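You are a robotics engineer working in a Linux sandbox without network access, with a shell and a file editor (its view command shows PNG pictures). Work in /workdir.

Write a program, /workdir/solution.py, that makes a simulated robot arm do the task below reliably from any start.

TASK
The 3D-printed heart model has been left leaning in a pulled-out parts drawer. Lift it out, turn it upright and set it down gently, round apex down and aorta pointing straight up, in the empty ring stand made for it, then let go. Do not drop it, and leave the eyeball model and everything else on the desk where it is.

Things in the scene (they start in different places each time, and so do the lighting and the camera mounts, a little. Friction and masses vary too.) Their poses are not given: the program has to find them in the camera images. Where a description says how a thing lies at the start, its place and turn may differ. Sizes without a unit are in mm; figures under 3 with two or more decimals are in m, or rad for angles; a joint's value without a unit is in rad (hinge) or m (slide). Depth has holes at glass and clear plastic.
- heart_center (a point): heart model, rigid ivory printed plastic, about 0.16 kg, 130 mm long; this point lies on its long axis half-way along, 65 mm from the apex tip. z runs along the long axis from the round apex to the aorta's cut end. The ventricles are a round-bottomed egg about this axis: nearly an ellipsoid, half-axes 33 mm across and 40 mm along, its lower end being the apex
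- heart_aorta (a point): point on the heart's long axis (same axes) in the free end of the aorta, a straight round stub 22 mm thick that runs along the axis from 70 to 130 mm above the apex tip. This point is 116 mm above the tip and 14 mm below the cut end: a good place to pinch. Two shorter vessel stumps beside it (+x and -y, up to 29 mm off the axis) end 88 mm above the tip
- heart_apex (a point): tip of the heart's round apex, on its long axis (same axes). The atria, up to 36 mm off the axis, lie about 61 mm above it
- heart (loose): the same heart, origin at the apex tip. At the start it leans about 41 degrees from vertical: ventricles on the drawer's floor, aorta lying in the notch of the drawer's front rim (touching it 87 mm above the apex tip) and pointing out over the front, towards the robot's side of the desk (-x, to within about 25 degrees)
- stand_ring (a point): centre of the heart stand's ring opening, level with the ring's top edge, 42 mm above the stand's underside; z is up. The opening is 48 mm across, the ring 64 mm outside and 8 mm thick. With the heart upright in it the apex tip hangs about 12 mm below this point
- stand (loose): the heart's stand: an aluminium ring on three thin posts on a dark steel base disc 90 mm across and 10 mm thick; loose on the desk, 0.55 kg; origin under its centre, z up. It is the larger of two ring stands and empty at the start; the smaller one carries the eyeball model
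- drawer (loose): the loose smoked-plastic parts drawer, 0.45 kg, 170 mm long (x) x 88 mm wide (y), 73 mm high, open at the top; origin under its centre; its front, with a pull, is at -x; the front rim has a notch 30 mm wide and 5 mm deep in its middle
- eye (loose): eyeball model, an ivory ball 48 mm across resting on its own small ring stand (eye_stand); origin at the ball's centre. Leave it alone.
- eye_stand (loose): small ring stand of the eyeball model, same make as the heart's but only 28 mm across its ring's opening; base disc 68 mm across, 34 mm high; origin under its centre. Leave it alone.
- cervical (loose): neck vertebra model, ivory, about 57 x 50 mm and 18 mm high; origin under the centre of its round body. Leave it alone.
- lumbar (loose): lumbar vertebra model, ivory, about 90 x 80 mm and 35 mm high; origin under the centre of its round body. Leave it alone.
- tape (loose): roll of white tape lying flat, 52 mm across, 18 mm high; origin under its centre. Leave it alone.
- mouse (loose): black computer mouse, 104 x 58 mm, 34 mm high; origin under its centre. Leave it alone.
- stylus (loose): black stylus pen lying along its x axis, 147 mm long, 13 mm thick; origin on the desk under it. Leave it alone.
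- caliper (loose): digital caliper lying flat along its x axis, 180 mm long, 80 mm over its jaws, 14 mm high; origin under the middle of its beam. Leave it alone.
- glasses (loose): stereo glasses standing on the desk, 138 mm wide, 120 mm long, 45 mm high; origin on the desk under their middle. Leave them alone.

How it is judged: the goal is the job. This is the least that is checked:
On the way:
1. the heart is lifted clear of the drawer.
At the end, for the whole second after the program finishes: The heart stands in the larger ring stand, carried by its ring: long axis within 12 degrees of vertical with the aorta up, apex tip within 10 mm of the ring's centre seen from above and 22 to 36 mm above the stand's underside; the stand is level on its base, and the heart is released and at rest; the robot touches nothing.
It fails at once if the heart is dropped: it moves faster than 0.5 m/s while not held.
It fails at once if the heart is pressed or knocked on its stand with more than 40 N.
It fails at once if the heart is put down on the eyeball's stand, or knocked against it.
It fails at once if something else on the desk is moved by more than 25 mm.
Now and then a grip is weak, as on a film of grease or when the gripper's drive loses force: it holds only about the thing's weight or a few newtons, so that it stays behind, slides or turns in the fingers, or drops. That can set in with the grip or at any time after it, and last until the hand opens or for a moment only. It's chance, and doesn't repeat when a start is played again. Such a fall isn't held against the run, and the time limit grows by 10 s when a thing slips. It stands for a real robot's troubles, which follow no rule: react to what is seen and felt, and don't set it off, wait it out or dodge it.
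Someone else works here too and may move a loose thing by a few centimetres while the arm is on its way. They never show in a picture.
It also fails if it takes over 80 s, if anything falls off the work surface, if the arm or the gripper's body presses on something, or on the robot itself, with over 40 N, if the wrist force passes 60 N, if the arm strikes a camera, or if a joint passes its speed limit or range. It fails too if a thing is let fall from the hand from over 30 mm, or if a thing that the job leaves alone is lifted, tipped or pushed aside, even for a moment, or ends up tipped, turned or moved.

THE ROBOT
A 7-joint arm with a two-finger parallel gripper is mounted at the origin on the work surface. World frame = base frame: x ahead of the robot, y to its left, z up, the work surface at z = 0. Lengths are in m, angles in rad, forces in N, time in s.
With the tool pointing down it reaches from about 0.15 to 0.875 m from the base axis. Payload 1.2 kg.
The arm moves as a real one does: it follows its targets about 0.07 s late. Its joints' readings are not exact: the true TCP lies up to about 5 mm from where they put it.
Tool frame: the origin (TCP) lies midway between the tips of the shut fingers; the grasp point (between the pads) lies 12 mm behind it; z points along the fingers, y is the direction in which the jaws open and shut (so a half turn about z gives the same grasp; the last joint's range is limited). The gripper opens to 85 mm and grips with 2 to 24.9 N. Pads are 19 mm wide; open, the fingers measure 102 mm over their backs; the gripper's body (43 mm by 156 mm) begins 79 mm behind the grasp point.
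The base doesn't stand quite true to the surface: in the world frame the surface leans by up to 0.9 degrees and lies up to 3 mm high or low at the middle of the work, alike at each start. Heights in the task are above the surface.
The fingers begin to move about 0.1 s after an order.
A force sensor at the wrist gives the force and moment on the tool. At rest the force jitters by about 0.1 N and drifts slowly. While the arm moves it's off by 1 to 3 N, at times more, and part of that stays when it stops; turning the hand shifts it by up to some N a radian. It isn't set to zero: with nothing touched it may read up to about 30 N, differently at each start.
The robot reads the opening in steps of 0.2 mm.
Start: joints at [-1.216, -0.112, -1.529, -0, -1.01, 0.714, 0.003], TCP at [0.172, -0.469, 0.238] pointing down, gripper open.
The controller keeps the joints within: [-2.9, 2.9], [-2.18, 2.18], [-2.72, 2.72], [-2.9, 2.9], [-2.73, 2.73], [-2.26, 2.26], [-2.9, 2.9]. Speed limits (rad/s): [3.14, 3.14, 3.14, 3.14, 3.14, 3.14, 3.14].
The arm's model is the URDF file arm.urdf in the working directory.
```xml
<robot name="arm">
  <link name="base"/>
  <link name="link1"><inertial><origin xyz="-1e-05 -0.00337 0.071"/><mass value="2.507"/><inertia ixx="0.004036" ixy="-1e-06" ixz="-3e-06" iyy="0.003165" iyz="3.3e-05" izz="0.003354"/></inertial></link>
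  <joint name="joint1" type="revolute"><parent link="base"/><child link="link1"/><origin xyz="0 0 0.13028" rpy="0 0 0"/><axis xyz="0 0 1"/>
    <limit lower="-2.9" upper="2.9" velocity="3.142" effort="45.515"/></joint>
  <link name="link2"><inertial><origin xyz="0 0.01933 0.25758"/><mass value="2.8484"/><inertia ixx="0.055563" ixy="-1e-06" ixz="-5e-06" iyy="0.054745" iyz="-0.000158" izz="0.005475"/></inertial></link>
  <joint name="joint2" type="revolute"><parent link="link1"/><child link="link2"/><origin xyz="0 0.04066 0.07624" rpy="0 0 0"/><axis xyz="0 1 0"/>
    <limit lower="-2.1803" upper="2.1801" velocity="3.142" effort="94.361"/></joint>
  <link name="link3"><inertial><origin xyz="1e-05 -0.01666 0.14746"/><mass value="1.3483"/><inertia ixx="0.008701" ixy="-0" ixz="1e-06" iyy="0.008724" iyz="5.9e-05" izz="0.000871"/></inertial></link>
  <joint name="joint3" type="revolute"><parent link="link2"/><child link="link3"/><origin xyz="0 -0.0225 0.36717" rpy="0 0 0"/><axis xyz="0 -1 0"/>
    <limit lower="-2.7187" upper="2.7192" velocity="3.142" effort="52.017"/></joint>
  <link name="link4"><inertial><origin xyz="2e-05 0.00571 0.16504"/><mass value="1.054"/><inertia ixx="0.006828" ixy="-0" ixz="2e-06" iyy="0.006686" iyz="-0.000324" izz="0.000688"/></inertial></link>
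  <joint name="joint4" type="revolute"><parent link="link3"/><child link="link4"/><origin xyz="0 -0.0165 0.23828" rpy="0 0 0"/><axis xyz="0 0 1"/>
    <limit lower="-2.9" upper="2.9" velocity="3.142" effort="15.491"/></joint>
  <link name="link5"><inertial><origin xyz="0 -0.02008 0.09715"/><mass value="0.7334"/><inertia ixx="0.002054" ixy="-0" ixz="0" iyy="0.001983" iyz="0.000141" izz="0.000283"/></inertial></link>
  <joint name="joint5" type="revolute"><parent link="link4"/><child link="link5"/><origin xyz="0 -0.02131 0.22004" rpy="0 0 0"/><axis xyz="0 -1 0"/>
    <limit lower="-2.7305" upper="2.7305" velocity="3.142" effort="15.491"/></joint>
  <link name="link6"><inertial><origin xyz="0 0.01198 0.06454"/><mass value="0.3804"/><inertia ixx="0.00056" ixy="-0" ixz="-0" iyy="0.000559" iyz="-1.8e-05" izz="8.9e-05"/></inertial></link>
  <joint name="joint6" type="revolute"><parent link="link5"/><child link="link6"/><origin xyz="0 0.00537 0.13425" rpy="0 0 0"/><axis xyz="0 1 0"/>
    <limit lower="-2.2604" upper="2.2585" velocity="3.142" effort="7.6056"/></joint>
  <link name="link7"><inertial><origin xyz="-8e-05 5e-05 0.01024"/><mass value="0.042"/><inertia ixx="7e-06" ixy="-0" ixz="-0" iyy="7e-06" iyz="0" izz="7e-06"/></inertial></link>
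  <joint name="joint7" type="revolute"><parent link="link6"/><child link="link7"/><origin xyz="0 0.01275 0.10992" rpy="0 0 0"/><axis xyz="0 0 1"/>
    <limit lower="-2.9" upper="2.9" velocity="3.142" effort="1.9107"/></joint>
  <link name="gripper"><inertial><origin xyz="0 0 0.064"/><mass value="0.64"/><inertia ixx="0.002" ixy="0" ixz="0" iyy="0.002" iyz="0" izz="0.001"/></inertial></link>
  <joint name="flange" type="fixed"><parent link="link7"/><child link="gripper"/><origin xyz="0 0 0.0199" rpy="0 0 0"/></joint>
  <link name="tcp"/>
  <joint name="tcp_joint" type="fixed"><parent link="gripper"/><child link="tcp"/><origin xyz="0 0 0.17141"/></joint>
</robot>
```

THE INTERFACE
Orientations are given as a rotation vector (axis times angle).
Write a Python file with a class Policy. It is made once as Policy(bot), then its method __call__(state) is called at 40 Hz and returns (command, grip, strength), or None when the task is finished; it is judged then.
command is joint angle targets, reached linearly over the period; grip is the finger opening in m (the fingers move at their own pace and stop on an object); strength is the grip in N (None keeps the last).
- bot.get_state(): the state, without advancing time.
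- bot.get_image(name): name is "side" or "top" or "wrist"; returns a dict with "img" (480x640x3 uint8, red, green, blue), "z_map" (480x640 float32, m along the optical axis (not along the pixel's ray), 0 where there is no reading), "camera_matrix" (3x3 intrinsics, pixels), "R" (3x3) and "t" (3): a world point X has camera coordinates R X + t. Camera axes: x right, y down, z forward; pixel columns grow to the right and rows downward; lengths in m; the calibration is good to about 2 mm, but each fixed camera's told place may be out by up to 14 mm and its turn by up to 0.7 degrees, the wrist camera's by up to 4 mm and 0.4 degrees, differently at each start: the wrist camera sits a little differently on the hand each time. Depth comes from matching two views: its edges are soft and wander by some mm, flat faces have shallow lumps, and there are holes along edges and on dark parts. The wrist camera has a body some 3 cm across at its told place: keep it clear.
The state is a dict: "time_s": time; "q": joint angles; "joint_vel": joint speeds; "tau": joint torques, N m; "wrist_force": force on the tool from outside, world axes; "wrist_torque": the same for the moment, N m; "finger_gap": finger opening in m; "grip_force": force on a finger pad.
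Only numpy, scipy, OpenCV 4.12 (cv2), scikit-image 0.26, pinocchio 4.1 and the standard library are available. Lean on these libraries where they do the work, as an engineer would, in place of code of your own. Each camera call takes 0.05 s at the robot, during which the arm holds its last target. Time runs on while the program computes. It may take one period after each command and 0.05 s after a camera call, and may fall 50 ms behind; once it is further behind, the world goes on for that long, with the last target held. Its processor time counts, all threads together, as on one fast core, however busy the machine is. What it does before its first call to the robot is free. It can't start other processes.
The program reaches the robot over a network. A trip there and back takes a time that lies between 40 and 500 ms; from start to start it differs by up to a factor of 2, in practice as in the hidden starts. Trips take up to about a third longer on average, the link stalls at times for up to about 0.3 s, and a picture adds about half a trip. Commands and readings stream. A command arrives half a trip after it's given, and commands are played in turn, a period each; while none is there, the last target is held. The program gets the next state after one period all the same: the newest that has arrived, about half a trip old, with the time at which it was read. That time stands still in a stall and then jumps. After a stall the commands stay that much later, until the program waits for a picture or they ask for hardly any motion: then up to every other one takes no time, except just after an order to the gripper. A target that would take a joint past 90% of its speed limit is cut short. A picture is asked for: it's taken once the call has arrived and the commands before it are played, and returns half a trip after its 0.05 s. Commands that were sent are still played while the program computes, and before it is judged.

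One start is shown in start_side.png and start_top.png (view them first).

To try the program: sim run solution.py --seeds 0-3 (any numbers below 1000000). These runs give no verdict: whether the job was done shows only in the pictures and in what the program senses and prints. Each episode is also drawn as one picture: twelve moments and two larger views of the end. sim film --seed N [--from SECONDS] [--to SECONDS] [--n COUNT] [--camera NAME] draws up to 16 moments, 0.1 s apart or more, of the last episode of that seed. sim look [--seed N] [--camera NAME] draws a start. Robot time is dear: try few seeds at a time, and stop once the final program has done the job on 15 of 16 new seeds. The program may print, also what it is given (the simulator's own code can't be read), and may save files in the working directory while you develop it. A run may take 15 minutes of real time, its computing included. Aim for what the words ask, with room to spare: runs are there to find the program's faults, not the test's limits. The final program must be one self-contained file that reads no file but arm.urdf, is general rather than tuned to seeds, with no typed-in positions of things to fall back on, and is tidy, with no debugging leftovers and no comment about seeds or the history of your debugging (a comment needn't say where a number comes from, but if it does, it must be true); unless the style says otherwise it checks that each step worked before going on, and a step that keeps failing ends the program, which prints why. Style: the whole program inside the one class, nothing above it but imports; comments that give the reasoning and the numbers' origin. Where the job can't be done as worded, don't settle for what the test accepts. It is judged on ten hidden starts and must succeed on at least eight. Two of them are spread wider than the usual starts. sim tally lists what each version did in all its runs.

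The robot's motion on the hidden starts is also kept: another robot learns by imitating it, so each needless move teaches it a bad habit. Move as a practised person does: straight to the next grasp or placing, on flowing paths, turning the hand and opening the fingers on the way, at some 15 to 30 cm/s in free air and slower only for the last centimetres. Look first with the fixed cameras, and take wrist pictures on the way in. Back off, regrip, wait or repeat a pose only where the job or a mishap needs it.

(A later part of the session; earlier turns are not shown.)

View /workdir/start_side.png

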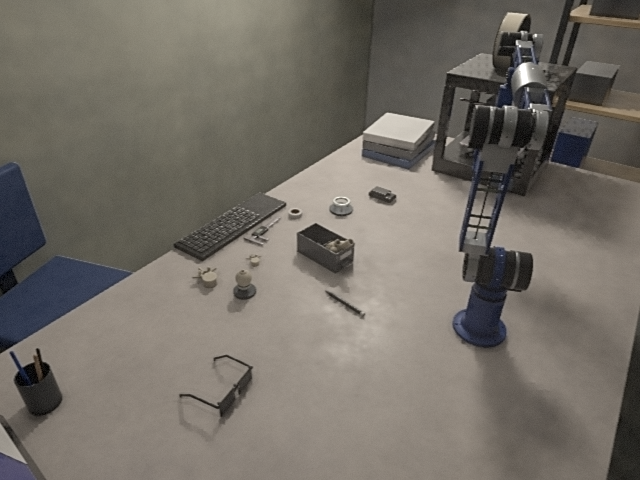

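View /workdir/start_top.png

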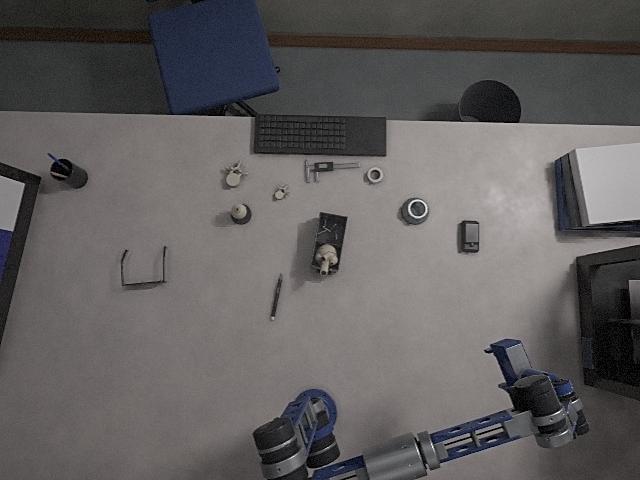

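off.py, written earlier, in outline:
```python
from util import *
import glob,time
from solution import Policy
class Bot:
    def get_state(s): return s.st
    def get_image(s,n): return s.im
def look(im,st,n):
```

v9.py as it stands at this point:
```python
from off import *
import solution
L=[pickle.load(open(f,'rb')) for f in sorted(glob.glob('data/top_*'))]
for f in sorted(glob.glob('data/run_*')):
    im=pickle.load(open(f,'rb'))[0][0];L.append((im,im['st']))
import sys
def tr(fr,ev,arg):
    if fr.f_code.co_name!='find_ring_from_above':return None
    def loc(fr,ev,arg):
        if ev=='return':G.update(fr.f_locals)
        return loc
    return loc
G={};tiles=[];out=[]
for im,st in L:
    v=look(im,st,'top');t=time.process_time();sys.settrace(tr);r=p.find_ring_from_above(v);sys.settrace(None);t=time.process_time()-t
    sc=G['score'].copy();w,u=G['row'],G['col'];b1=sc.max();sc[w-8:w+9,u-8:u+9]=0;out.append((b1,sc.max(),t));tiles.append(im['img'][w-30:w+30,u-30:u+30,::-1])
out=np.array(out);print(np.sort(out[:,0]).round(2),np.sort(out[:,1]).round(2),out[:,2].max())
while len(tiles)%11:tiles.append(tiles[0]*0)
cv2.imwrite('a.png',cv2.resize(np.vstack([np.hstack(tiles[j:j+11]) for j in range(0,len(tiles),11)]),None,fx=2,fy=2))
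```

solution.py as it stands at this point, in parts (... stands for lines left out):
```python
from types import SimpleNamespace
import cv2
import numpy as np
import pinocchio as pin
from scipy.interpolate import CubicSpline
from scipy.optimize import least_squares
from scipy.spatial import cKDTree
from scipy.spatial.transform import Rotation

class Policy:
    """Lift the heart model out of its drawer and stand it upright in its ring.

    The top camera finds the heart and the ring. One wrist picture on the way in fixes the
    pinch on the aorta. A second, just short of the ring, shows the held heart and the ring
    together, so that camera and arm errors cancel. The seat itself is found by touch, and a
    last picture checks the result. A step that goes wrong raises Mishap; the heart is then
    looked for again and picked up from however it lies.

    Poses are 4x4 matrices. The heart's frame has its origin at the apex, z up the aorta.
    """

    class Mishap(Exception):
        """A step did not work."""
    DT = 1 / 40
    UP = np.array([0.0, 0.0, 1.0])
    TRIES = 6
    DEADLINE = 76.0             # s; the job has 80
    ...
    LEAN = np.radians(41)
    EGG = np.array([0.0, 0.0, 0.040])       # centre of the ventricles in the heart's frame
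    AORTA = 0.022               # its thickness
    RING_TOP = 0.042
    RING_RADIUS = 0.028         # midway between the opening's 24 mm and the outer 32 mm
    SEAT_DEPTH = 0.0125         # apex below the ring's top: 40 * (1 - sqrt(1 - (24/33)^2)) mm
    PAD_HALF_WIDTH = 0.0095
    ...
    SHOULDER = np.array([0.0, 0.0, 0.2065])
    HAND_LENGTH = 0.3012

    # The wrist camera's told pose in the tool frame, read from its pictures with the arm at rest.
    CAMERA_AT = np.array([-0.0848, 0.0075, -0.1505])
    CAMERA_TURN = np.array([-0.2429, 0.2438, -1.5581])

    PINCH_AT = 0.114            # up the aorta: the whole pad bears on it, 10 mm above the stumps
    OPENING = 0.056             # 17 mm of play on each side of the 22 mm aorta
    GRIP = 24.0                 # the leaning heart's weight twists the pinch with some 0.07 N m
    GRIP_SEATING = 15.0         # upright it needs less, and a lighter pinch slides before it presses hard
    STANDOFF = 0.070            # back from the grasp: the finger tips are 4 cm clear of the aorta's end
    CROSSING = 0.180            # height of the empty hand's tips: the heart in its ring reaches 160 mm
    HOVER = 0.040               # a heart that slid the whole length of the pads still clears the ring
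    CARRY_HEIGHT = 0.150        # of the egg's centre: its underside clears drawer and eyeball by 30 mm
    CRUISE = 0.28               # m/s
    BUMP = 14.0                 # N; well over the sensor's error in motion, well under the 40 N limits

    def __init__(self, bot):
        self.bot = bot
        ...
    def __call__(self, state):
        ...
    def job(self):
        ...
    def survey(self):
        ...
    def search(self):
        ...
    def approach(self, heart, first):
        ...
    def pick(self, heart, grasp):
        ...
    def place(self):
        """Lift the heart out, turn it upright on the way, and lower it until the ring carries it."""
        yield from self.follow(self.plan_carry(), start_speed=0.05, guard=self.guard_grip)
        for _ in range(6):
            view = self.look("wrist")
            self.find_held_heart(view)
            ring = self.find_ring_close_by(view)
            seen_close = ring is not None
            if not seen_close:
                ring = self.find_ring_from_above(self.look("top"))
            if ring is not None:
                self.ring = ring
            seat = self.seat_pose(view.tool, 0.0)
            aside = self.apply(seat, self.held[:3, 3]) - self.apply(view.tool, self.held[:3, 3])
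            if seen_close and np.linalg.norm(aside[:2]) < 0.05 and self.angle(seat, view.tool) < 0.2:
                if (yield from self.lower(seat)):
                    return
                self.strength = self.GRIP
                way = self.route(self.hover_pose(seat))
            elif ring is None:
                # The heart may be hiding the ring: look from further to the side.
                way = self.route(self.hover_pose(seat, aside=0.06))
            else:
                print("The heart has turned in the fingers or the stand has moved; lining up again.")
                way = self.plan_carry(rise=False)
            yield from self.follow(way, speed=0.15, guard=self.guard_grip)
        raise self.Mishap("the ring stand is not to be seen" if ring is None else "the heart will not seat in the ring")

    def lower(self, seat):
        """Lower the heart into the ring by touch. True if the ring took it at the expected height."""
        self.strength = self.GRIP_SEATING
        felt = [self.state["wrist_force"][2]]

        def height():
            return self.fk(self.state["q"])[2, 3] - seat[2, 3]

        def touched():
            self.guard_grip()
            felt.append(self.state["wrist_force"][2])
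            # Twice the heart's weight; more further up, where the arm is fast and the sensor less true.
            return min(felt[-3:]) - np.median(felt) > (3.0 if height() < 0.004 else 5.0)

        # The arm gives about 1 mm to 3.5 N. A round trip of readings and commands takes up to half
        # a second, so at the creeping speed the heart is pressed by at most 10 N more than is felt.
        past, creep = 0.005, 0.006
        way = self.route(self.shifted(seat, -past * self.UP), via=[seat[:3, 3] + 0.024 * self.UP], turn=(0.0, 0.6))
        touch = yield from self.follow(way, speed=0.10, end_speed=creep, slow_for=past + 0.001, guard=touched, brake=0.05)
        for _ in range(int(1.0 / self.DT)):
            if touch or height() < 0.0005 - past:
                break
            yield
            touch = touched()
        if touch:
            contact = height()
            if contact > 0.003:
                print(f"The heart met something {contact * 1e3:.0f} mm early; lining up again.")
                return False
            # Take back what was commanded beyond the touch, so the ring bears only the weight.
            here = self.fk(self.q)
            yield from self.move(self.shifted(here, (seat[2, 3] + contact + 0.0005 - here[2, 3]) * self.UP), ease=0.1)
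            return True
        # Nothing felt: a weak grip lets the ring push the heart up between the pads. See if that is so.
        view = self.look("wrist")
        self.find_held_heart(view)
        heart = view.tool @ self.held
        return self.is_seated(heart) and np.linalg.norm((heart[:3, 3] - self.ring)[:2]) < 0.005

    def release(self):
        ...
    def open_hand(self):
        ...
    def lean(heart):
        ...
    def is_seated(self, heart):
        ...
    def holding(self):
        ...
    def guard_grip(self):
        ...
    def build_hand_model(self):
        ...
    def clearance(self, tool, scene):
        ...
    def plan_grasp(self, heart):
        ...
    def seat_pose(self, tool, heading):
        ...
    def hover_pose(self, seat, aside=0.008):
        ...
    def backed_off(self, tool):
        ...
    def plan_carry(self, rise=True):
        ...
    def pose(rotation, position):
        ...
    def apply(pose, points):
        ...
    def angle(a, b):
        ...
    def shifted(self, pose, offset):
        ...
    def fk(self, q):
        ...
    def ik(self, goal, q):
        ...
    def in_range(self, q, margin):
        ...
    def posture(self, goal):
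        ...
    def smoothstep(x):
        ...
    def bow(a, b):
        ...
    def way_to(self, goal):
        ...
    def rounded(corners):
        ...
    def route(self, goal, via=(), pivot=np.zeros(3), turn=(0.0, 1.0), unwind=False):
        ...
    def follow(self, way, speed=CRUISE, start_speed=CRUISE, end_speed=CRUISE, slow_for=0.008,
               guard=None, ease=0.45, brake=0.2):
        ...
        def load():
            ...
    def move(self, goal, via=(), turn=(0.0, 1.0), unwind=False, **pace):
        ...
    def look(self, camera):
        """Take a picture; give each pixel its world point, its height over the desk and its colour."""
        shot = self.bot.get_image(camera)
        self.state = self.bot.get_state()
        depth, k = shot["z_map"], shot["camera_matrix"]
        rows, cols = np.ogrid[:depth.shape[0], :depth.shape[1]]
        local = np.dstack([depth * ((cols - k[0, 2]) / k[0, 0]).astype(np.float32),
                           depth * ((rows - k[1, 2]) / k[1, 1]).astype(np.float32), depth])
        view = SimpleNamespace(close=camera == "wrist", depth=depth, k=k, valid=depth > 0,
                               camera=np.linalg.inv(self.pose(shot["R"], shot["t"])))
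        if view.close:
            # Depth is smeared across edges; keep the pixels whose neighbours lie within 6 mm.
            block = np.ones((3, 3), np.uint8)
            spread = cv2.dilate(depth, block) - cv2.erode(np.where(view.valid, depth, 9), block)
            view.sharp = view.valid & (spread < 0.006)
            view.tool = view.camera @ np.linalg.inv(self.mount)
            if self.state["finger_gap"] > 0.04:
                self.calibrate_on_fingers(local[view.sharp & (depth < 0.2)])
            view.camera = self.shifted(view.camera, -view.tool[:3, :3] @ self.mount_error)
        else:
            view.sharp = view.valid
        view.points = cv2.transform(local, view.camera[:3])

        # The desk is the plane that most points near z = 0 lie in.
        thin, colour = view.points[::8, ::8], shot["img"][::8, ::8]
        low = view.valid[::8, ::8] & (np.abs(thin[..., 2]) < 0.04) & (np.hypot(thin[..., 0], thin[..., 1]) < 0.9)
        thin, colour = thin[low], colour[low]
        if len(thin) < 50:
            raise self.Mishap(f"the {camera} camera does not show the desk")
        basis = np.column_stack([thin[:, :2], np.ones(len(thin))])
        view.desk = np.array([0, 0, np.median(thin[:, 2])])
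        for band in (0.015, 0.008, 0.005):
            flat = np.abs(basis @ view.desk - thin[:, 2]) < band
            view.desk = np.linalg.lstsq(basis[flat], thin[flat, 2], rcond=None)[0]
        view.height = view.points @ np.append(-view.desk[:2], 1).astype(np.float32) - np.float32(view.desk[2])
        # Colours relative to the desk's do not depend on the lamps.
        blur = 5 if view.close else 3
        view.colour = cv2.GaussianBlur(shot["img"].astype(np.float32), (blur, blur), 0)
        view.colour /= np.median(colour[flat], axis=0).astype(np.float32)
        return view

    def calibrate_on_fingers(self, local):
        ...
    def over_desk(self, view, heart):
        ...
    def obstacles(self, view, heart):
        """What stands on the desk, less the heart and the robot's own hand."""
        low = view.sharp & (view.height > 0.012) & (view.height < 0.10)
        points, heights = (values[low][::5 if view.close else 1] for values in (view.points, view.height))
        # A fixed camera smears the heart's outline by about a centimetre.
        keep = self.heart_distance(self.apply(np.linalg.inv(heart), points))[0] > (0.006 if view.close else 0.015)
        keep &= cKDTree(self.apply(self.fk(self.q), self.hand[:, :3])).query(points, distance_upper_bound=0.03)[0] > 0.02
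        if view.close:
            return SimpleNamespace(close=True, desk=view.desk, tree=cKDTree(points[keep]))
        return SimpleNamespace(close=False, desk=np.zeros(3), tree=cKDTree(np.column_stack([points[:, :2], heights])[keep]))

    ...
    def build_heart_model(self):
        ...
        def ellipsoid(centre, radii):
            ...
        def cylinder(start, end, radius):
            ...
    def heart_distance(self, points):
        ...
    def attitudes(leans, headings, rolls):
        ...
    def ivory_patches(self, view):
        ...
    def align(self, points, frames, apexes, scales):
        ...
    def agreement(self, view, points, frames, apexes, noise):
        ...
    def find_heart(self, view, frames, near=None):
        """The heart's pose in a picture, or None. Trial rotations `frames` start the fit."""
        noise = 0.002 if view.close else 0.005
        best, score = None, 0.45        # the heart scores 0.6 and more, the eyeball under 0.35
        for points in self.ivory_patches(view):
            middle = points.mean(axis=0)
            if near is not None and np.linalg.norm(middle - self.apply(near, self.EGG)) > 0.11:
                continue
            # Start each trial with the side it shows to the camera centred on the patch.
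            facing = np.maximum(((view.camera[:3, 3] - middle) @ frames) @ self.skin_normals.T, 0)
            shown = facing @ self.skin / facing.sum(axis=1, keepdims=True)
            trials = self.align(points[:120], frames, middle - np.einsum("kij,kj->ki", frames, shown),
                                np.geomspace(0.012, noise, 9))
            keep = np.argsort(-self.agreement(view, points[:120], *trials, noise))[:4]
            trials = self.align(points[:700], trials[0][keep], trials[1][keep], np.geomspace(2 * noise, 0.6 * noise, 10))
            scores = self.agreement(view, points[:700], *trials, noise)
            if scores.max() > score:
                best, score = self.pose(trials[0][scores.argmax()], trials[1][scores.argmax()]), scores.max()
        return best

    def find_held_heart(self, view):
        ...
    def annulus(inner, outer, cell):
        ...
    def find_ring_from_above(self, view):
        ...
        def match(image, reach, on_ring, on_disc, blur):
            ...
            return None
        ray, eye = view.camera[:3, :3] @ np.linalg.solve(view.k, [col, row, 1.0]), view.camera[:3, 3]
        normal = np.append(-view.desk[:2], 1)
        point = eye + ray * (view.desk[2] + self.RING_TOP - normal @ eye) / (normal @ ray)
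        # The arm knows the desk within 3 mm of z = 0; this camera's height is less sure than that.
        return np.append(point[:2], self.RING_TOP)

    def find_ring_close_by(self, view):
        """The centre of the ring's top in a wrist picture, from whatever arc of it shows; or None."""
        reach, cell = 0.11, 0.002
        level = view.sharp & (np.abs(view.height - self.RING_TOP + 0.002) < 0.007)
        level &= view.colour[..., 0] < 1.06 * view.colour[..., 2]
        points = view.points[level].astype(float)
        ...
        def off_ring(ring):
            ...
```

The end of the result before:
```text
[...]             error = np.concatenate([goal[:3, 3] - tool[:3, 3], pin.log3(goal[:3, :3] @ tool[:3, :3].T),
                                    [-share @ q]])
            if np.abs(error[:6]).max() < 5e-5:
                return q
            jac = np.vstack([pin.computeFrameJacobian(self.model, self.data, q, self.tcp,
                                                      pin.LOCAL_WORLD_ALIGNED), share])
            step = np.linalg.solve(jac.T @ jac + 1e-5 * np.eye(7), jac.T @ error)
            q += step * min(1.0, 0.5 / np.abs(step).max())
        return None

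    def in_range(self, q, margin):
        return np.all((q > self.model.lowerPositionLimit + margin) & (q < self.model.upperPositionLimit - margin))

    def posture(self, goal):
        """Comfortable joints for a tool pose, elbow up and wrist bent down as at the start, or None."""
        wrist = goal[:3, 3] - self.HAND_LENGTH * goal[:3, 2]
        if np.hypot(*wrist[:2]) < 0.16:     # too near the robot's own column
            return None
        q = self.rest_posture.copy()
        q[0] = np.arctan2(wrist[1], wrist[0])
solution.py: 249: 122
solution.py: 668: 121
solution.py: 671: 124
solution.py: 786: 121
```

```bash
cd /workdir; cat > edit4.py <<'E'
s=open('solution.py').read()
def rep(a,b):
    global s
    assert s.count(a)==1,a
    s=s.replace(a,b)
rep('''        way = self.route(self.shifted(seat, -past * self.UP), via=[seat[:3, 3] + 0.024 * self.UP], turn=(0.0, 0.6))
        touch = yield from self.follow(way, speed=0.10, end_speed=creep, slow_for=past + 0.001, guard=touched, brake=0.05)
''','''        apex = self.held[:3, 3]
        in_line = self.apply(seat, apex) + 2 * self.SEAT_DEPTH * self.UP
        way = self.route(self.shifted(seat, -past * self.UP), via=[in_line], pivot=apex, turn=(0.0, 0.6))
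        touch = yield from self.follow(way, speed=0.10, end_speed=creep, slow_for=past + 0.001,
                                       guard=touched, brake=0.05)
''')
rep("so at the creeping speed the heart is pressed by at most 10 N more than is felt.","so at the creeping speed the heart is pressed by some 10 N more than is felt, at worst.")
rep('''        keep &= cKDTree(self.apply(self.fk(self.q), self.hand[:, :3])).query(points, distance_upper_bound=0.03)[0] > 0.02
''','''        hand = cKDTree(self.apply(self.fk(self.q), self.hand[:, :3]))
        keep &= hand.query(points, distance_upper_bound=0.03)[0] > 0.02
''')
rep('''        if view.close:
            return SimpleNamespace(close=True, desk=view.desk, tree=cKDTree(points[keep]))
        return SimpleNamespace(close=False, desk=np.zeros(3), tree=cKDTree(np.column_stack([points[:, :2], heights])[keep]))
''','''        if view.close:
            return SimpleNamespace(close=True, desk=view.desk, tree=cKDTree(points[keep]))
        points = np.column_stack([points[:, :2], heights])
        return SimpleNamespace(close=False, desk=np.zeros(3), tree=cKDTree(points[keep]))
''')
rep('''            trials = self.align(points[:700], trials[0][keep], trials[1][keep], np.geomspace(2 * noise, 0.6 * noise, 10))
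''','''            trials = self.align(points[:700], trials[0][keep], trials[1][keep],
                                np.geomspace(2 * noise, 0.6 * noise, 10))
''')
rep('''A step that goes wrong raises Mishap; the heart is then
    looked for again and picked up from however it lies.''','''A step that goes wrong raises Mishap; a heart that has left
    the hand is then looked for again and picked up as it lies.''')
rep("up the aorta: the whole pad bears on it, 10 mm above the stumps","above the apex: the finger tips then stay 1 cm clear of stumps and rim")
rep("a heart that slid the whole length of the pads still clears the ring","over the seat: a heart that slid 25 mm in the fingers still clears the ring")
open('solution.py','w').write(s)
E
python edit4.py; sed -n '470,$p' solution.py
cat > v10.py <<'E'
from off import *
import sys
from scipy.spatial import cKDTree
print(cKDTree(np.zeros((0,3))).query(np.zeros((2,3)),distance_upper_bound=.08))
G={}
def tr(fr,ev,arg):
    if fr.f_code.co_name!='find_ring_close_by':return None
    def loc(fr,ev,arg):
        if ev=='return':G.update(fr.f_locals)
        return loc
    return loc
for f in sorted(glob.glob('data/run_*')):
    ims,log=pickle.load(open(f,'rb'));r0=p.find_ring_from_above(look(ims[0],ims[0]['st'],'top'));o=[]
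    for im in ims[1:]:
        if im['name']!='wrist':continue
        v=look(im,im['st'],'wrist')
        if im['st']['finger_gap']<.03:
            p.ring=r0;sys.settrace(tr);r=p.find_ring_close_by(v);sys.settrace(None);sc=G['votes'].copy();w,u=np.unravel_index(sc.argmax(),sc.shape);b1=sc.max();sc[max(w-8,0):w+9,max(u-8,0):u+9]=0;o.append('%.2f/%.2f'%(b1,sc.max()))
    H=p.find_heart(v,anyw);print(f,o,None if H is None else (round(p.lean(H),1),round((H[2,3]-np.r_[H[:2,3],1]@v.desk)*1e3,1),((H[:3,3]-r)*1e3).round(1)))
E
python v10.py
```

```text
        if np.hypot(*wrist[:2]) < 0.16:     # too near the robot's own column
            return None
        q = self.rest_posture.copy()
        q[0] = np.arctan2(wrist[1], wrist[0])
        q[6] = pin.log3(self.fk(q)[:3, :3].T @ goal[:3, :3])[2]
        q = self.ik(goal, q)
        if q is None:
            return None
        q[6] = (q[6] + np.pi) % (2 * np.pi) - np.pi
        # A nearly straight wrist or elbow is close to a singularity.
        bent = q[5] - q[4] > 0.4 and q[2] < -0.35 and abs(q[3]) < 1.7
        return q if bent and self.in_range(q, 0.12) else None

    @staticmethod
    def smoothstep(x):
        x = np.clip(x, 0, 1)
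        return x * x * (3 - 2 * x)

    @staticmethod
    def bow(a, b):
        """The midpoint of a move, pushed out if need be so the hand keeps 0.38 m from the base axis."""
        mid = (a + b) / 2
        radius = np.hypot(*mid[:2])
        wanted = min(0.38, (np.hypot(*a[:2]) + np.hypot(*b[:2])) / 2)
        return mid * np.append([max(1.0, wanted / radius)] * 2, 1.0)

    def way_to(self, goal):
        """Corners that take the empty hand over everything on the desk."""
        start, end = self.fk(self.q)[:3, 3], goal[:3, 3]
        if np.linalg.norm(end - start) < 0.06 and self.angle(self.fk(self.q), goal) < 0.5:
            return []
        rise = np.append(start[:2], max(start[2], self.CROSSING))
        drop = end - 0.03 * goal[:3, 2]
        drop[2] = max(drop[2], self.CROSSING)
        return [rise, self.bow(rise, drop), drop]

    @staticmethod
    def rounded(corners):
        """Points along a polyline whose corners are cut by parabolas, and the distance along it."""
        kept = [corners[0]]
        for corner in corners[1:-1]:
            if min(np.linalg.norm(corner - kept[-1]), np.linalg.norm(corner - corners[-1])) > 0.004:
                kept.append(corner)
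        kept.append(corners[-1])
        points = [kept[0]]
        s = np.linspace(0, 1, 25)[:, None]
        for before, corner, after in zip(kept, kept[1:], kept[2:]):
            a, b = before - corner, after - corner
            # A sharp corner is cut by at most 50 mm; a slight one is spread over half of each leg.
            slight = a @ b < -0.7 * np.linalg.norm(a) * np.linalg.norm(b)
            a, b = (v * (0.5 if slight else min(0.5, 0.05 / np.linalg.norm(v))) for v in (a, b))
            points.extend(corner + (1 - s) ** 2 * a + s ** 2 * b)
        points = np.array(points + [kept[-1]])
        return points, np.append(0, np.cumsum(np.linalg.norm(np.diff(points, axis=0), axis=1) + 1e-9))

    def route(self, goal, via=(), pivot=np.zeros(3), turn=(0.0, 1.0), unwind=False):
        """The joints' way to a tool pose, as a function of progress from 0 to 1.

        The point `pivot` of the tool frame passes the corners `via`, and the hand turns during the
        share `turn` of the way. With `unwind` the last joint goes the long way round if it must.
        """
        tool = self.fk(self.q)
        points, along = self.rounded([self.apply(tool, pivot), *via, self.apply(goal, pivot)])
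        length, spin = along[-1], pin.log3(goal[:3, :3] @ tool[:3, :3].T)
        knots = np.linspace(0, 1, 12 + int(max(length / 0.010, np.linalg.norm(spin) / 0.06)))
        points = np.column_stack([np.interp(knots * length, along, points[:, i]) for i in range(3)])
        turned = self.smoothstep((knots - turn[0]) / (turn[1] - turn[0]))
        joints = [self.q]
        for point, share in zip(points[1:], turned[1:]):
            frame = pin.exp3(share * spin) @ tool[:3, :3]
            joints.append(self.ik(self.pose(frame, point - frame @ pivot), joints[-1]))
            if joints[-1] is None or np.abs(joints[-1] - joints[-2]).max() > 0.6:
                raise self.Mishap("the arm cannot follow the way there")
        joints = np.array(joints)
        if unwind:
            last = (joints[-1, 6] + np.pi) % (2 * np.pi) - np.pi
            joints[:, 6] = joints[0, 6] + turned * (last - joints[0, 6])
        if not self.in_range(joints, 0.03):
            raise self.Mishap("the way there leaves a joint's range")
        return SimpleNamespace(joints=CubicSpline(knots, joints), points=CubicSpline(knots, points), length=length,
                               turned=CubicSpline(knots, turned * np.linalg.norm(spin)))

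    def follow(self, way, speed=CRUISE, start_speed=CRUISE, end_speed=CRUISE, slow_for=0.008,
               guard=None, ease=0.45, brake=0.2):
        """Run along a route in one flowing move, its first and last `slow_for` metres at the given speeds.

        A bump, or a guard that raises Mishap or returns True, brings the arm to rest within `brake`
        seconds. Returns True if the guard did.
        """
        # Time each bit of the way by the tightest of: the hand's speed, 1 m/s2 in the bends, 1.2 rad/s
        # of turning, and 1.5 rad/s at the joints (half their limit). Smoothing over `ease` seconds
        # then softens every change of speed.
        s = np.linspace(0, 1, 400)
        mid = (s[1:] + s[:-1]) / 2
        limit = np.minimum.reduce([start_speed + 4 * np.maximum(mid * way.length - slow_for, 0),
                                   end_speed + 4 * np.maximum((1 - mid) * way.length - slow_for, 0),
                                   np.full_like(mid, speed)])
        spans = np.diff(s) * np.maximum.reduce([way.length / limit,
                                                np.sqrt(np.linalg.norm(way.points(mid, 2), axis=1) / 1.0),
                                                np.abs(way.turned(mid, 1)) / 1.2,
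                                                np.abs(way.joints(mid, 1)).max(axis=1) / 1.5])
        times = np.append(0, np.cumsum(spans + 1e-9))
        window = np.hanning(int(ease / self.DT) + 2)[1:-1]
        clock = np.arange(1 - len(window), np.ceil(times[-1] / self.DT) + len(window)) * self.DT
        progress = np.convolve(np.interp(clock, times, s), window / window.sum(), "valid")

        def load():
            return np.linalg.norm(self.state["wrist_force"] - self.force_zero)

        too_much = load() + self.BUMP
        tick, rate, stopping, mishap = 0.0, 1.0, False, None
        while tick < len(progress) - 1:
            if not stopping:
                try:
                    stopping = bool(guard and guard())
                    if not stopping and load() > too_much:
                        raise self.Mishap("the hand met something on its way")
                except self.Mishap as why:
                    stopping, mishap = True, why
            if stopping:
                rate -= self.DT / brake
                if rate <= 0:
                    break
            tick += rate
            self.q = way.joints(np.interp(tick, np.arange(len(progress)), progress))
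            yield
        if mishap:
            raise mishap
        return stopping

    def move(self, goal, via=(), turn=(0.0, 1.0), unwind=False, **pace):
        yield from self.follow(self.route(goal, via, turn=turn, unwind=unwind), **pace)

    # ------------------------------------------------------------------ pictures

    def look(self, camera):
        """Take a picture; give each pixel its world point, its height over the desk and its colour."""
        shot = self.bot.get_image(camera)
        self.state = self.bot.get_state()
        depth, k = shot["z_map"], shot["camera_matrix"]
        rows, cols = np.ogrid[:depth.shape[0], :depth.shape[1]]
        local = np.dstack([depth * ((cols - k[0, 2]) / k[0, 0]).astype(np.float32),
                           depth * ((rows - k[1, 2]) / k[1, 1]).astype(np.float32), depth])
        view = SimpleNamespace(close=camera == "wrist", depth=depth, k=k, valid=depth > 0,
                               camera=np.linalg.inv(self.pose(shot["R"], shot["t"])))
        if view.close:
            # Depth is smeared across edges; keep the pixels whose neighbours lie within 6 mm.
            block = np.ones((3, 3), np.uint8)
            spread = cv2.dilate(depth, block) - cv2.erode(np.where(view.valid, depth, 9), block)
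            view.sharp = view.valid & (spread < 0.006)
            view.tool = view.camera @ np.linalg.inv(self.mount)
            if self.state["finger_gap"] > 0.04:
                self.calibrate_on_fingers(local[view.sharp & (depth < 0.2)])
            view.camera = self.shifted(view.camera, -view.tool[:3, :3] @ self.mount_error)
        else:
            view.sharp = view.valid
        view.points = cv2.transform(local, view.camera[:3])

        # The desk is the plane that most points near z = 0 lie in.
        thin, colour = view.points[::8, ::8], shot["img"][::8, ::8]
        low = view.valid[::8, ::8] & (np.abs(thin[..., 2]) < 0.04) & (np.hypot(thin[..., 0], thin[..., 1]) < 0.9)
        thin, colour = thin[low], colour[low]
        if len(thin) < 50:
            raise self.Mishap(f"the {camera} camera does not show the desk")
        basis = np.column_stack([thin[:, :2], np.ones(len(thin))])
        view.desk = np.array([0, 0, np.median(thin[:, 2])])
        for band in (0.015, 0.008, 0.005):
            flat = np.abs(basis @ view.desk - thin[:, 2]) < band
            view.desk = np.linalg.lstsq(basis[flat], thin[flat, 2], rcond=None)[0]
        view.height = view.points @ np.append(-view.desk[:2], 1).astype(np.float32) - np.float32(view.desk[2])
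        # Colours relative to the desk's do not depend on the lamps.
        blur = 5 if view.close else 3
        view.colour = cv2.GaussianBlur(shot["img"].astype(np.float32), (blur, blur), 0)
        view.colour /= np.median(colour[flat], axis=0).astype(np.float32)
        return view

    def calibrate_on_fingers(self, local):
        """Measure the wrist camera's offset across the tool from the fingers' flat sides, which face it."""
        points, half = self.apply(self.mount, local), self.state["finger_gap"] / 2
        points = points[(np.abs(points[:, 0] + self.PAD_HALF_WIDTH) < 0.008) & (np.abs(points[:, 2] + 0.035) < 0.025)
                        & (np.abs(np.abs(points[:, 1]) - half) < 0.02)]
        if len(points) < 100:
            return
        face = np.percentile(points[:, 0], 25)
        points = points[np.abs(points[:, 0] - face) < 0.001]
        sides = [points[sign * points[:, 1] > 0] for sign in (-1, 1)]
        if min(map(len, sides)) > 30:
            # The inner face of a finger adds points on its inner edge only, so compare the outer edges.
            middle = (np.percentile(sides[0][:, 1], 10) + np.percentile(sides[1][:, 1], 90)) / 2
            self.mount_error = np.clip([np.median(points[:, 0]) + self.PAD_HALF_WIDTH, middle, 0], -0.006, 0.006)

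    def over_desk(self, view, heart):
        """A fixed camera's heights may be 2 cm out; the desk, within 3 mm of z = 0, is the better datum."""
        return heart if view.close else self.shifted(heart, -(np.append(heart[:2, 3], 1) @ view.desk) * self.UP)

    def obstacles(self, view, heart):
        """What stands on the desk, less the heart and the robot's own hand."""
        low = view.sharp & (view.height > 0.012) & (view.height < 0.10)
        points, heights = (values[low][::5 if view.close else 1] for values in (view.points, view.height))
        # A fixed camera smears the heart's outline by about a centimetre.
        keep = self.heart_distance(self.apply(np.linalg.inv(heart), points))[0] > (0.006 if view.close else 0.015)
        hand = cKDTree(self.apply(self.fk(self.q), self.hand[:, :3]))
        keep &= hand.query(points, distance_upper_bound=0.03)[0] > 0.02
        if view.close:
            return SimpleNamespace(close=True, desk=view.desk, tree=cKDTree(points[keep]))
        points = np.column_stack([points[:, :2], heights])
        return SimpleNamespace(close=False, desk=np.zeros(3), tree=cKDTree(points[keep]))

    # ------------------------------------------------------------------ the heart

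    def build_heart_model(self):
        """Tabulate the signed distance to the heart, and its gradient, on a 2 mm grid.

        Egg and aorta are as the task gives them. The atria and the stumps were fitted to wrist
        camera depth of the model. Sizes here are in mm.
        """
        self.grid_origin, self.grid_step = np.array([-0.07, -0.07, -0.03]), 0.002
        grid = np.stack(np.mgrid[-70:71:2, -70:71:2, -30:161:2], axis=-1) + 1e-3

        def ellipsoid(centre, radii):
            unit = (grid - centre) / radii
            size = np.linalg.norm(unit, axis=-1)
            return size * (size - 1) / np.linalg.norm(unit / radii, axis=-1)

        def cylinder(start, end, radius):
            axis = np.subtract(end, start)
            half = np.linalg.norm(axis) / 2
            along = (grid - start) @ axis / (2 * half)
            out = np.linalg.norm(grid - start - along[..., None] * axis / (2 * half), axis=-1) - radius
            past = np.abs(along - half) - half
            return np.minimum(np.maximum(out, past), 0) + np.hypot(np.maximum(out, 0), np.maximum(past, 0))

        distance = 1e-3 * np.minimum.reduce([
            ellipsoid((0, 0, 40), (33, 33, 40)), cylinder((0, 0, 60), (0, 0, 130), 11),
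            ellipsoid((7.8, 19, 60.8), (14, 14, 14.3)), ellipsoid((-0.3, -20.2, 61.7), (15.5, 15.5, 15.6)),
            cylinder((18.8, -7.6, 60), (21.8, 4.3, 87.6), 8.3), cylinder((3, -22.5, 62), (1.5, -20.4, 83), 6.1)])
        normal = np.stack(np.gradient(distance), axis=-1)
        normal /= np.linalg.norm(normal, axis=-1, keepdims=True) + 1e-12
        self.field = np.concatenate([distance[..., None], normal], axis=-1)
        shell = self.rng.permutation(np.argwhere(np.abs(distance) < 0.001))[:500]
        self.skin_normals = normal[tuple(shell.T)]
        self.skin = self.grid_origin + shell * self.grid_step - distance[tuple(shell.T)][:, None] * self.skin_normals

    def heart_distance(self, points):
        """Signed distance and outward normal at points of the heart's frame."""
        cell = np.rint((points - self.grid_origin) / self.grid_step).astype(int)
        cell = np.clip(cell, 0, np.array(self.field.shape[:3]) - 1)
        entry = self.field[cell[..., 0], cell[..., 1], cell[..., 2]]
        rest = points - self.grid_origin - cell * self.grid_step
        return entry[..., 0] + np.einsum("...i,...i", entry[..., 1:], rest), entry[..., 1:]

    @staticmethod
    def attitudes(leans, headings, rolls):
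        """Trial rotations of the heart. At roll 0 its x side is uppermost, as in the drawer."""
        return Rotation.from_euler("ZYZ", [(2 * np.pi * h / headings, -lean, 2 * np.pi * r / rolls) for lean in leans
                                           for h in range(headings) for r in range(rolls)]).as_matrix()

    def ivory_patches(self, view):
        """World points of each raised ivory patch big enough to be the heart."""
        # Measured against the desk, the heart is 1.05 to 1.2 times as red as blue; drawer, stands
        # and fingers are under 1.02 or darker than a quarter of the desk.
        red, blue = view.colour[..., 0], view.colour[..., 2]
        ivory = view.valid & (red > 1.04 * blue) & (red > 0.27) & (view.height > 0.018) & (view.height < 0.26)
        ivory = cv2.morphologyEx(ivory.astype(np.uint8), cv2.MORPH_CLOSE, np.ones((3, 3), np.uint8))
        count, labels, stats, _ = cv2.connectedComponentsWithStats(ivory)
        if view.close:
            labels = labels * cv2.erode(ivory, np.ones((3, 3), np.uint8))
        for label in 1 + np.flatnonzero(stats[1:, cv2.CC_STAT_AREA] > 100):
            left, top, width, height, area = stats[label]
            box = (slice(top, top + height), slice(left, left + width))
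            patch = (labels[box] == label) & view.sharp[box]
            if patch.sum() < 60:
                continue
            area = area * (np.median(view.depth[box][patch]) / view.k[0, 0]) ** 2
            points = view.points[box][patch]
            # The egg alone shows 34 cm2 and is 66 mm high; the vertebrae are under 36 mm.
            if 0.0012 < area < 0.012 and np.percentile(view.height[box][patch], 90) > 0.045 \
                    and np.hypot(*points[:, :2].mean(axis=0)) < 0.9:
                # Another ivory model may touch the heart's outline from behind; it lies further off.
                points = points[np.linalg.norm(points - np.median(points, axis=0), axis=1) < 0.095]
                yield self.rng.permutation(points).astype(float)

    def align(self, points, frames, apexes, scales):
        """Robust Gauss-Newton fit of many trial poses at once, with a shrinking inlier scale."""
        centre = np.array([0, 0, 0.06])
        damping = np.diag([1, 1, 1] + [0.002] * 3) * 0.002 * len(points)
        for scale in scales:
            local = (points - apexes[:, None]) @ frames
            distance, normal = self.heart_distance(local)
            jac = np.concatenate([normal, np.cross(local - centre, normal)], axis=-1)
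            weighted = (jac / (1 + (distance[..., None] / scale) ** 2)).transpose(0, 2, 1)
            step = np.linalg.solve(weighted @ jac + damping, weighted @ distance[..., None])[..., 0]
            turned = frames @ Rotation.from_rotvec(step[:, 3:]).as_matrix()
            apexes = apexes + np.einsum("kij,kj->ki", frames, step[:, :3] + centre) - turned @ centre
            frames = turned
        return frames, apexes

    def agreement(self, view, points, frames, apexes, noise):
        """Share of the points that lie on the model, less the share of it the camera sees through."""
        on_model = np.exp(-0.5 * (self.heart_distance((points - apexes[:, None]) @ frames)[0] / noise) ** 2)
        skin = self.skin @ frames.transpose(0, 2, 1) + apexes[:, None]
        local = self.apply(np.linalg.inv(view.camera), skin)
        pixel = np.rint((local / local[..., 2:]) @ view.k.T).astype(int)
        seen = view.depth[np.clip(pixel[..., 1], 0, view.depth.shape[0] - 1),
                          np.clip(pixel[..., 0], 0, view.depth.shape[1] - 1)]
        return on_model.mean(axis=1) - 2 * (seen > local[..., 2] + 3 * noise + 0.004).mean(axis=1)

    def find_heart(self, view, frames, near=None):
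        """The heart's pose in a picture, or None. Trial rotations `frames` start the fit."""
        noise = 0.002 if view.close else 0.005
        best, score = None, 0.45        # the heart scores 0.6 and more, the eyeball under 0.35
        for points in self.ivory_patches(view):
            middle = points.mean(axis=0)
            if near is not None and np.linalg.norm(middle - self.apply(near, self.EGG)) > 0.11:
                continue
            # Start each trial with the side it shows to the camera centred on the patch.
            facing = np.maximum(((view.camera[:3, 3] - middle) @ frames) @ self.skin_normals.T, 0)
            shown = facing @ self.skin / facing.sum(axis=1, keepdims=True)
            trials = self.align(points[:120], frames, middle - np.einsum("kij,kj->ki", frames, shown),
                                np.geomspace(0.012, noise, 9))
            keep = np.argsort(-self.agreement(view, points[:120], *trials, noise))[:4]
            trials = self.align(points[:700], trials[0][keep], trials[1][keep],
                                np.geomspace(2 * noise, 0.6 * noise, 10))
            scores = self.agreement(view, points[:700], *trials, noise)
            if scores.max() > score:
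                best, score = self.pose(trials[0][scores.argmax()], trials[1][scores.argmax()]), scores.max()
        return best

    def find_held_heart(self, view):
        """Measure the heart's pose in the tool frame anew. A weak pinch lets it swing about the jaws' axis."""
        self.guard_grip()
        expected = view.tool @ self.held
        swings = Rotation.from_rotvec(np.radians(np.arange(-80, 81, 20))[:, None] * view.tool[:3, 1]).as_matrix()
        heart = self.find_heart(view, swings @ expected[:3, :3], near=expected)
        if heart is None:
            raise self.Mishap("the wrist camera does not show the heart in the hand")
        self.held = np.linalg.inv(view.tool) @ heart
        self.scene = self.obstacles(view, heart)

    # ------------------------------------------------------------------ the ring

    @staticmethod
    def annulus(inner, outer, cell):
        """An averaging kernel over a ring of a map with the given cell size."""
        reach = int(outer / cell) + 1
        radius = cell * np.hypot(*np.mgrid[-reach:reach + 1, -reach:reach + 1])
        kernel = ((radius >= inner) & (radius <= outer)).astype(np.float32)
        return kernel / kernel.sum()

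    def find_ring_from_above(self, view):
        """The empty ring in the top picture, where both height and brightness match the stand's; or None."""
        cell = (view.camera[2, 3] - view.desk[2] - self.RING_TOP) / view.k[0, 0]
        valid = view.valid.astype(np.float32)
        height = cv2.GaussianBlur(view.height * valid, (0, 0), 1) / (cv2.GaussianBlur(valid, (0, 0), 1) + 1e-6)

        def match(image, reach, on_ring, on_disc, blur):
            half = int(reach / cell)
            radius = cell * np.hypot(*np.mgrid[-half:half + 1, -half:half + 1])
            stand = np.where(np.abs(radius - self.RING_RADIUS) < 0.004, on_ring, on_disc * (radius < 0.045))
            stand = cv2.GaussianBlur(stand.astype(np.float32), (0, 0), blur)
            return np.pad(np.maximum(cv2.matchTemplate(image, stand, cv2.TM_CCOEFF_NORMED), 0), half)

        # Brightness is matched over a smaller patch, as perspective shifts the disc under the ring.
        score = match(height, 0.052, self.RING_TOP, 0.010, 1.5) * match(view.colour.mean(axis=2), 0.030, 1.0, 0.0, 0.8)
        # The thin ring reads about 28 mm high from up here; the tape roll is 18 mm high at most.
        score *= cv2.filter2D(height, -1, self.annulus(0.025, 0.031, cell)) > 0.018
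        row, col = np.unravel_index(score.argmax(), score.shape)
        if score[row, col] < 0.4:       # the stand scores 0.6 and more, anything else up to 0.25
            return None
        ray, eye = view.camera[:3, :3] @ np.linalg.solve(view.k, [col, row, 1.0]), view.camera[:3, 3]
        normal = np.append(-view.desk[:2], 1)
        point = eye + ray * (view.desk[2] + self.RING_TOP - normal @ eye) / (normal @ ray)
        # The arm knows the desk within 3 mm of z = 0; this camera's height is less sure than that.
        return np.append(point[:2], self.RING_TOP)

    def find_ring_close_by(self, view):
        """The centre of the ring's top in a wrist picture, from whatever arc of it shows; or None."""
        reach, cell = 0.11, 0.002
        level = view.sharp & (np.abs(view.height - self.RING_TOP + 0.002) < 0.007)
        level &= view.colour[..., 0] < 1.06 * view.colour[..., 2]
        points = view.points[level].astype(float)
        points = points[np.abs(points[:, :2] - self.ring[:2]).max(axis=1) < reach]
        filled = np.zeros((int(2 * reach / cell) + 1,) * 2, np.float32)
        filled[tuple(((points[:, :2] - self.ring[:2] + reach) / cell).astype(int).T)] = 1
        votes = sum(weight * cv2.filter2D(filled, -1, self.annulus(inner, outer, cell), borderType=cv2.BORDER_CONSTANT)
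                    for weight, inner, outer in ((1, 0.024, 0.032), (-1, 0.036, 0.042), (-1, 0.0, 0.020)))
        if votes.max() < 0.15:
            return None
        centre = self.ring[:2] - reach + cell * (np.array(np.unravel_index(votes.argmax(), votes.shape)) + 0.5)
        points = points[np.abs(np.linalg.norm(points[:, :2] - centre, axis=1) - self.RING_RADIUS) < 0.008]
        top = np.append(centre, 1) @ view.desk + self.RING_TOP

        def off_ring(ring):
            # Signed distance to a ring of 8 x 8 mm section.
            out = np.abs(np.linalg.norm(points[:, :2] - ring[:2], axis=1) - self.RING_RADIUS) - 0.004
            above = points[:, 2] - ring[2]
            return np.minimum(np.maximum(out, above), 0) + np.hypot(np.maximum(out, 0), np.maximum(above, 0))

        return least_squares(off_ring, np.append(centre, top), loss="soft_l1", f_scale=0.001, x_scale=0.001).x
(array([inf, inf]), array([0, 0]))
data/run_10284.pkl ['0.79/0.09'] (np.float64(0.4), np.float64(28.7), array([ -0.4,  -0.6, -13.5]))
data/run_15501.pkl ['0.50/0.10'] (np.float64(0.2), np.float64(28.2), array([  0.7,   0.3, -13.6]))
data/run_1950.pkl ['0.48/0.15'] (np.float64(0.5), np.float64(28.7), array([  1.6,  -0.8, -13. ]))
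data/run_278.pkl ['0.81/0.08', '0.35/0.08'] (np.float64(1.5), np.float64(28.8), array([  0.3,  -3.6, -13.1]))
data/run_2987.pkl ['0.40/0.09'] (np.float64(1.3), np.float64(28.9), array([  1.6,   0.3, -12.9]))
data/run_2997.pkl ['0.56/0.10'] (np.float64(0.8), np.float64(28.4), array([  1.7,  -0.4, -13.4]))
data/run_3339.pkl ['0.51/0.12', '0.69/0.11'] (np.float64(0.2), np.float64(29.1), array([  0.6,  -0.2, -13.2]))
data/run_3683.pkl ['0.49/0.09'] (np.float64(1.1), np.float64(28.8), array([ -1.9,   1.4, -12.9]))
data/run_4435.pkl ['0.86/0.08'] (np.float64(2.2), np.float64(28.5), array([ -1.8,   2.8, -13.3]))
data/run_513.pkl ['0.71/0.09'] (np.float64(1.2), np.float64(29.2), array([  1.1,   0.5, -13. ]))
data/run_5423.pkl ['0.55/0.10', '0.43/0.10'] (np.float64(0.2), np.float64(29.6), array([  0.8,  -0.6, -12.7]))
data/run_6216.pkl ['0.63/0.09'] (np.float64(0.7), np.float64(28.6), array([  0.5,   0.3, -13.4]))
data/run_6843.pkl ['0.78/0.09', '0.31/0.08'] (np.float64(1.3), np.float64(28.6), array([ -0.2,  -2.7, -13.3]))
data/run_6854.pkl ['0.48/0.10'] (np.float64(0.8), np.float64(29.0), array([  1.5,  -0.8, -13. ]))
data/run_6860.pkl ['0.58/0.12'] (np.float64(0.6), np.float64(29.0), array([  1.4,   0.3, -13.1]))
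data/run_8499.pkl ['0.52/0.10'] (np.float64(1.0), np.float64(28.6), array([  1.5,  -1.5, -13.4]))
```

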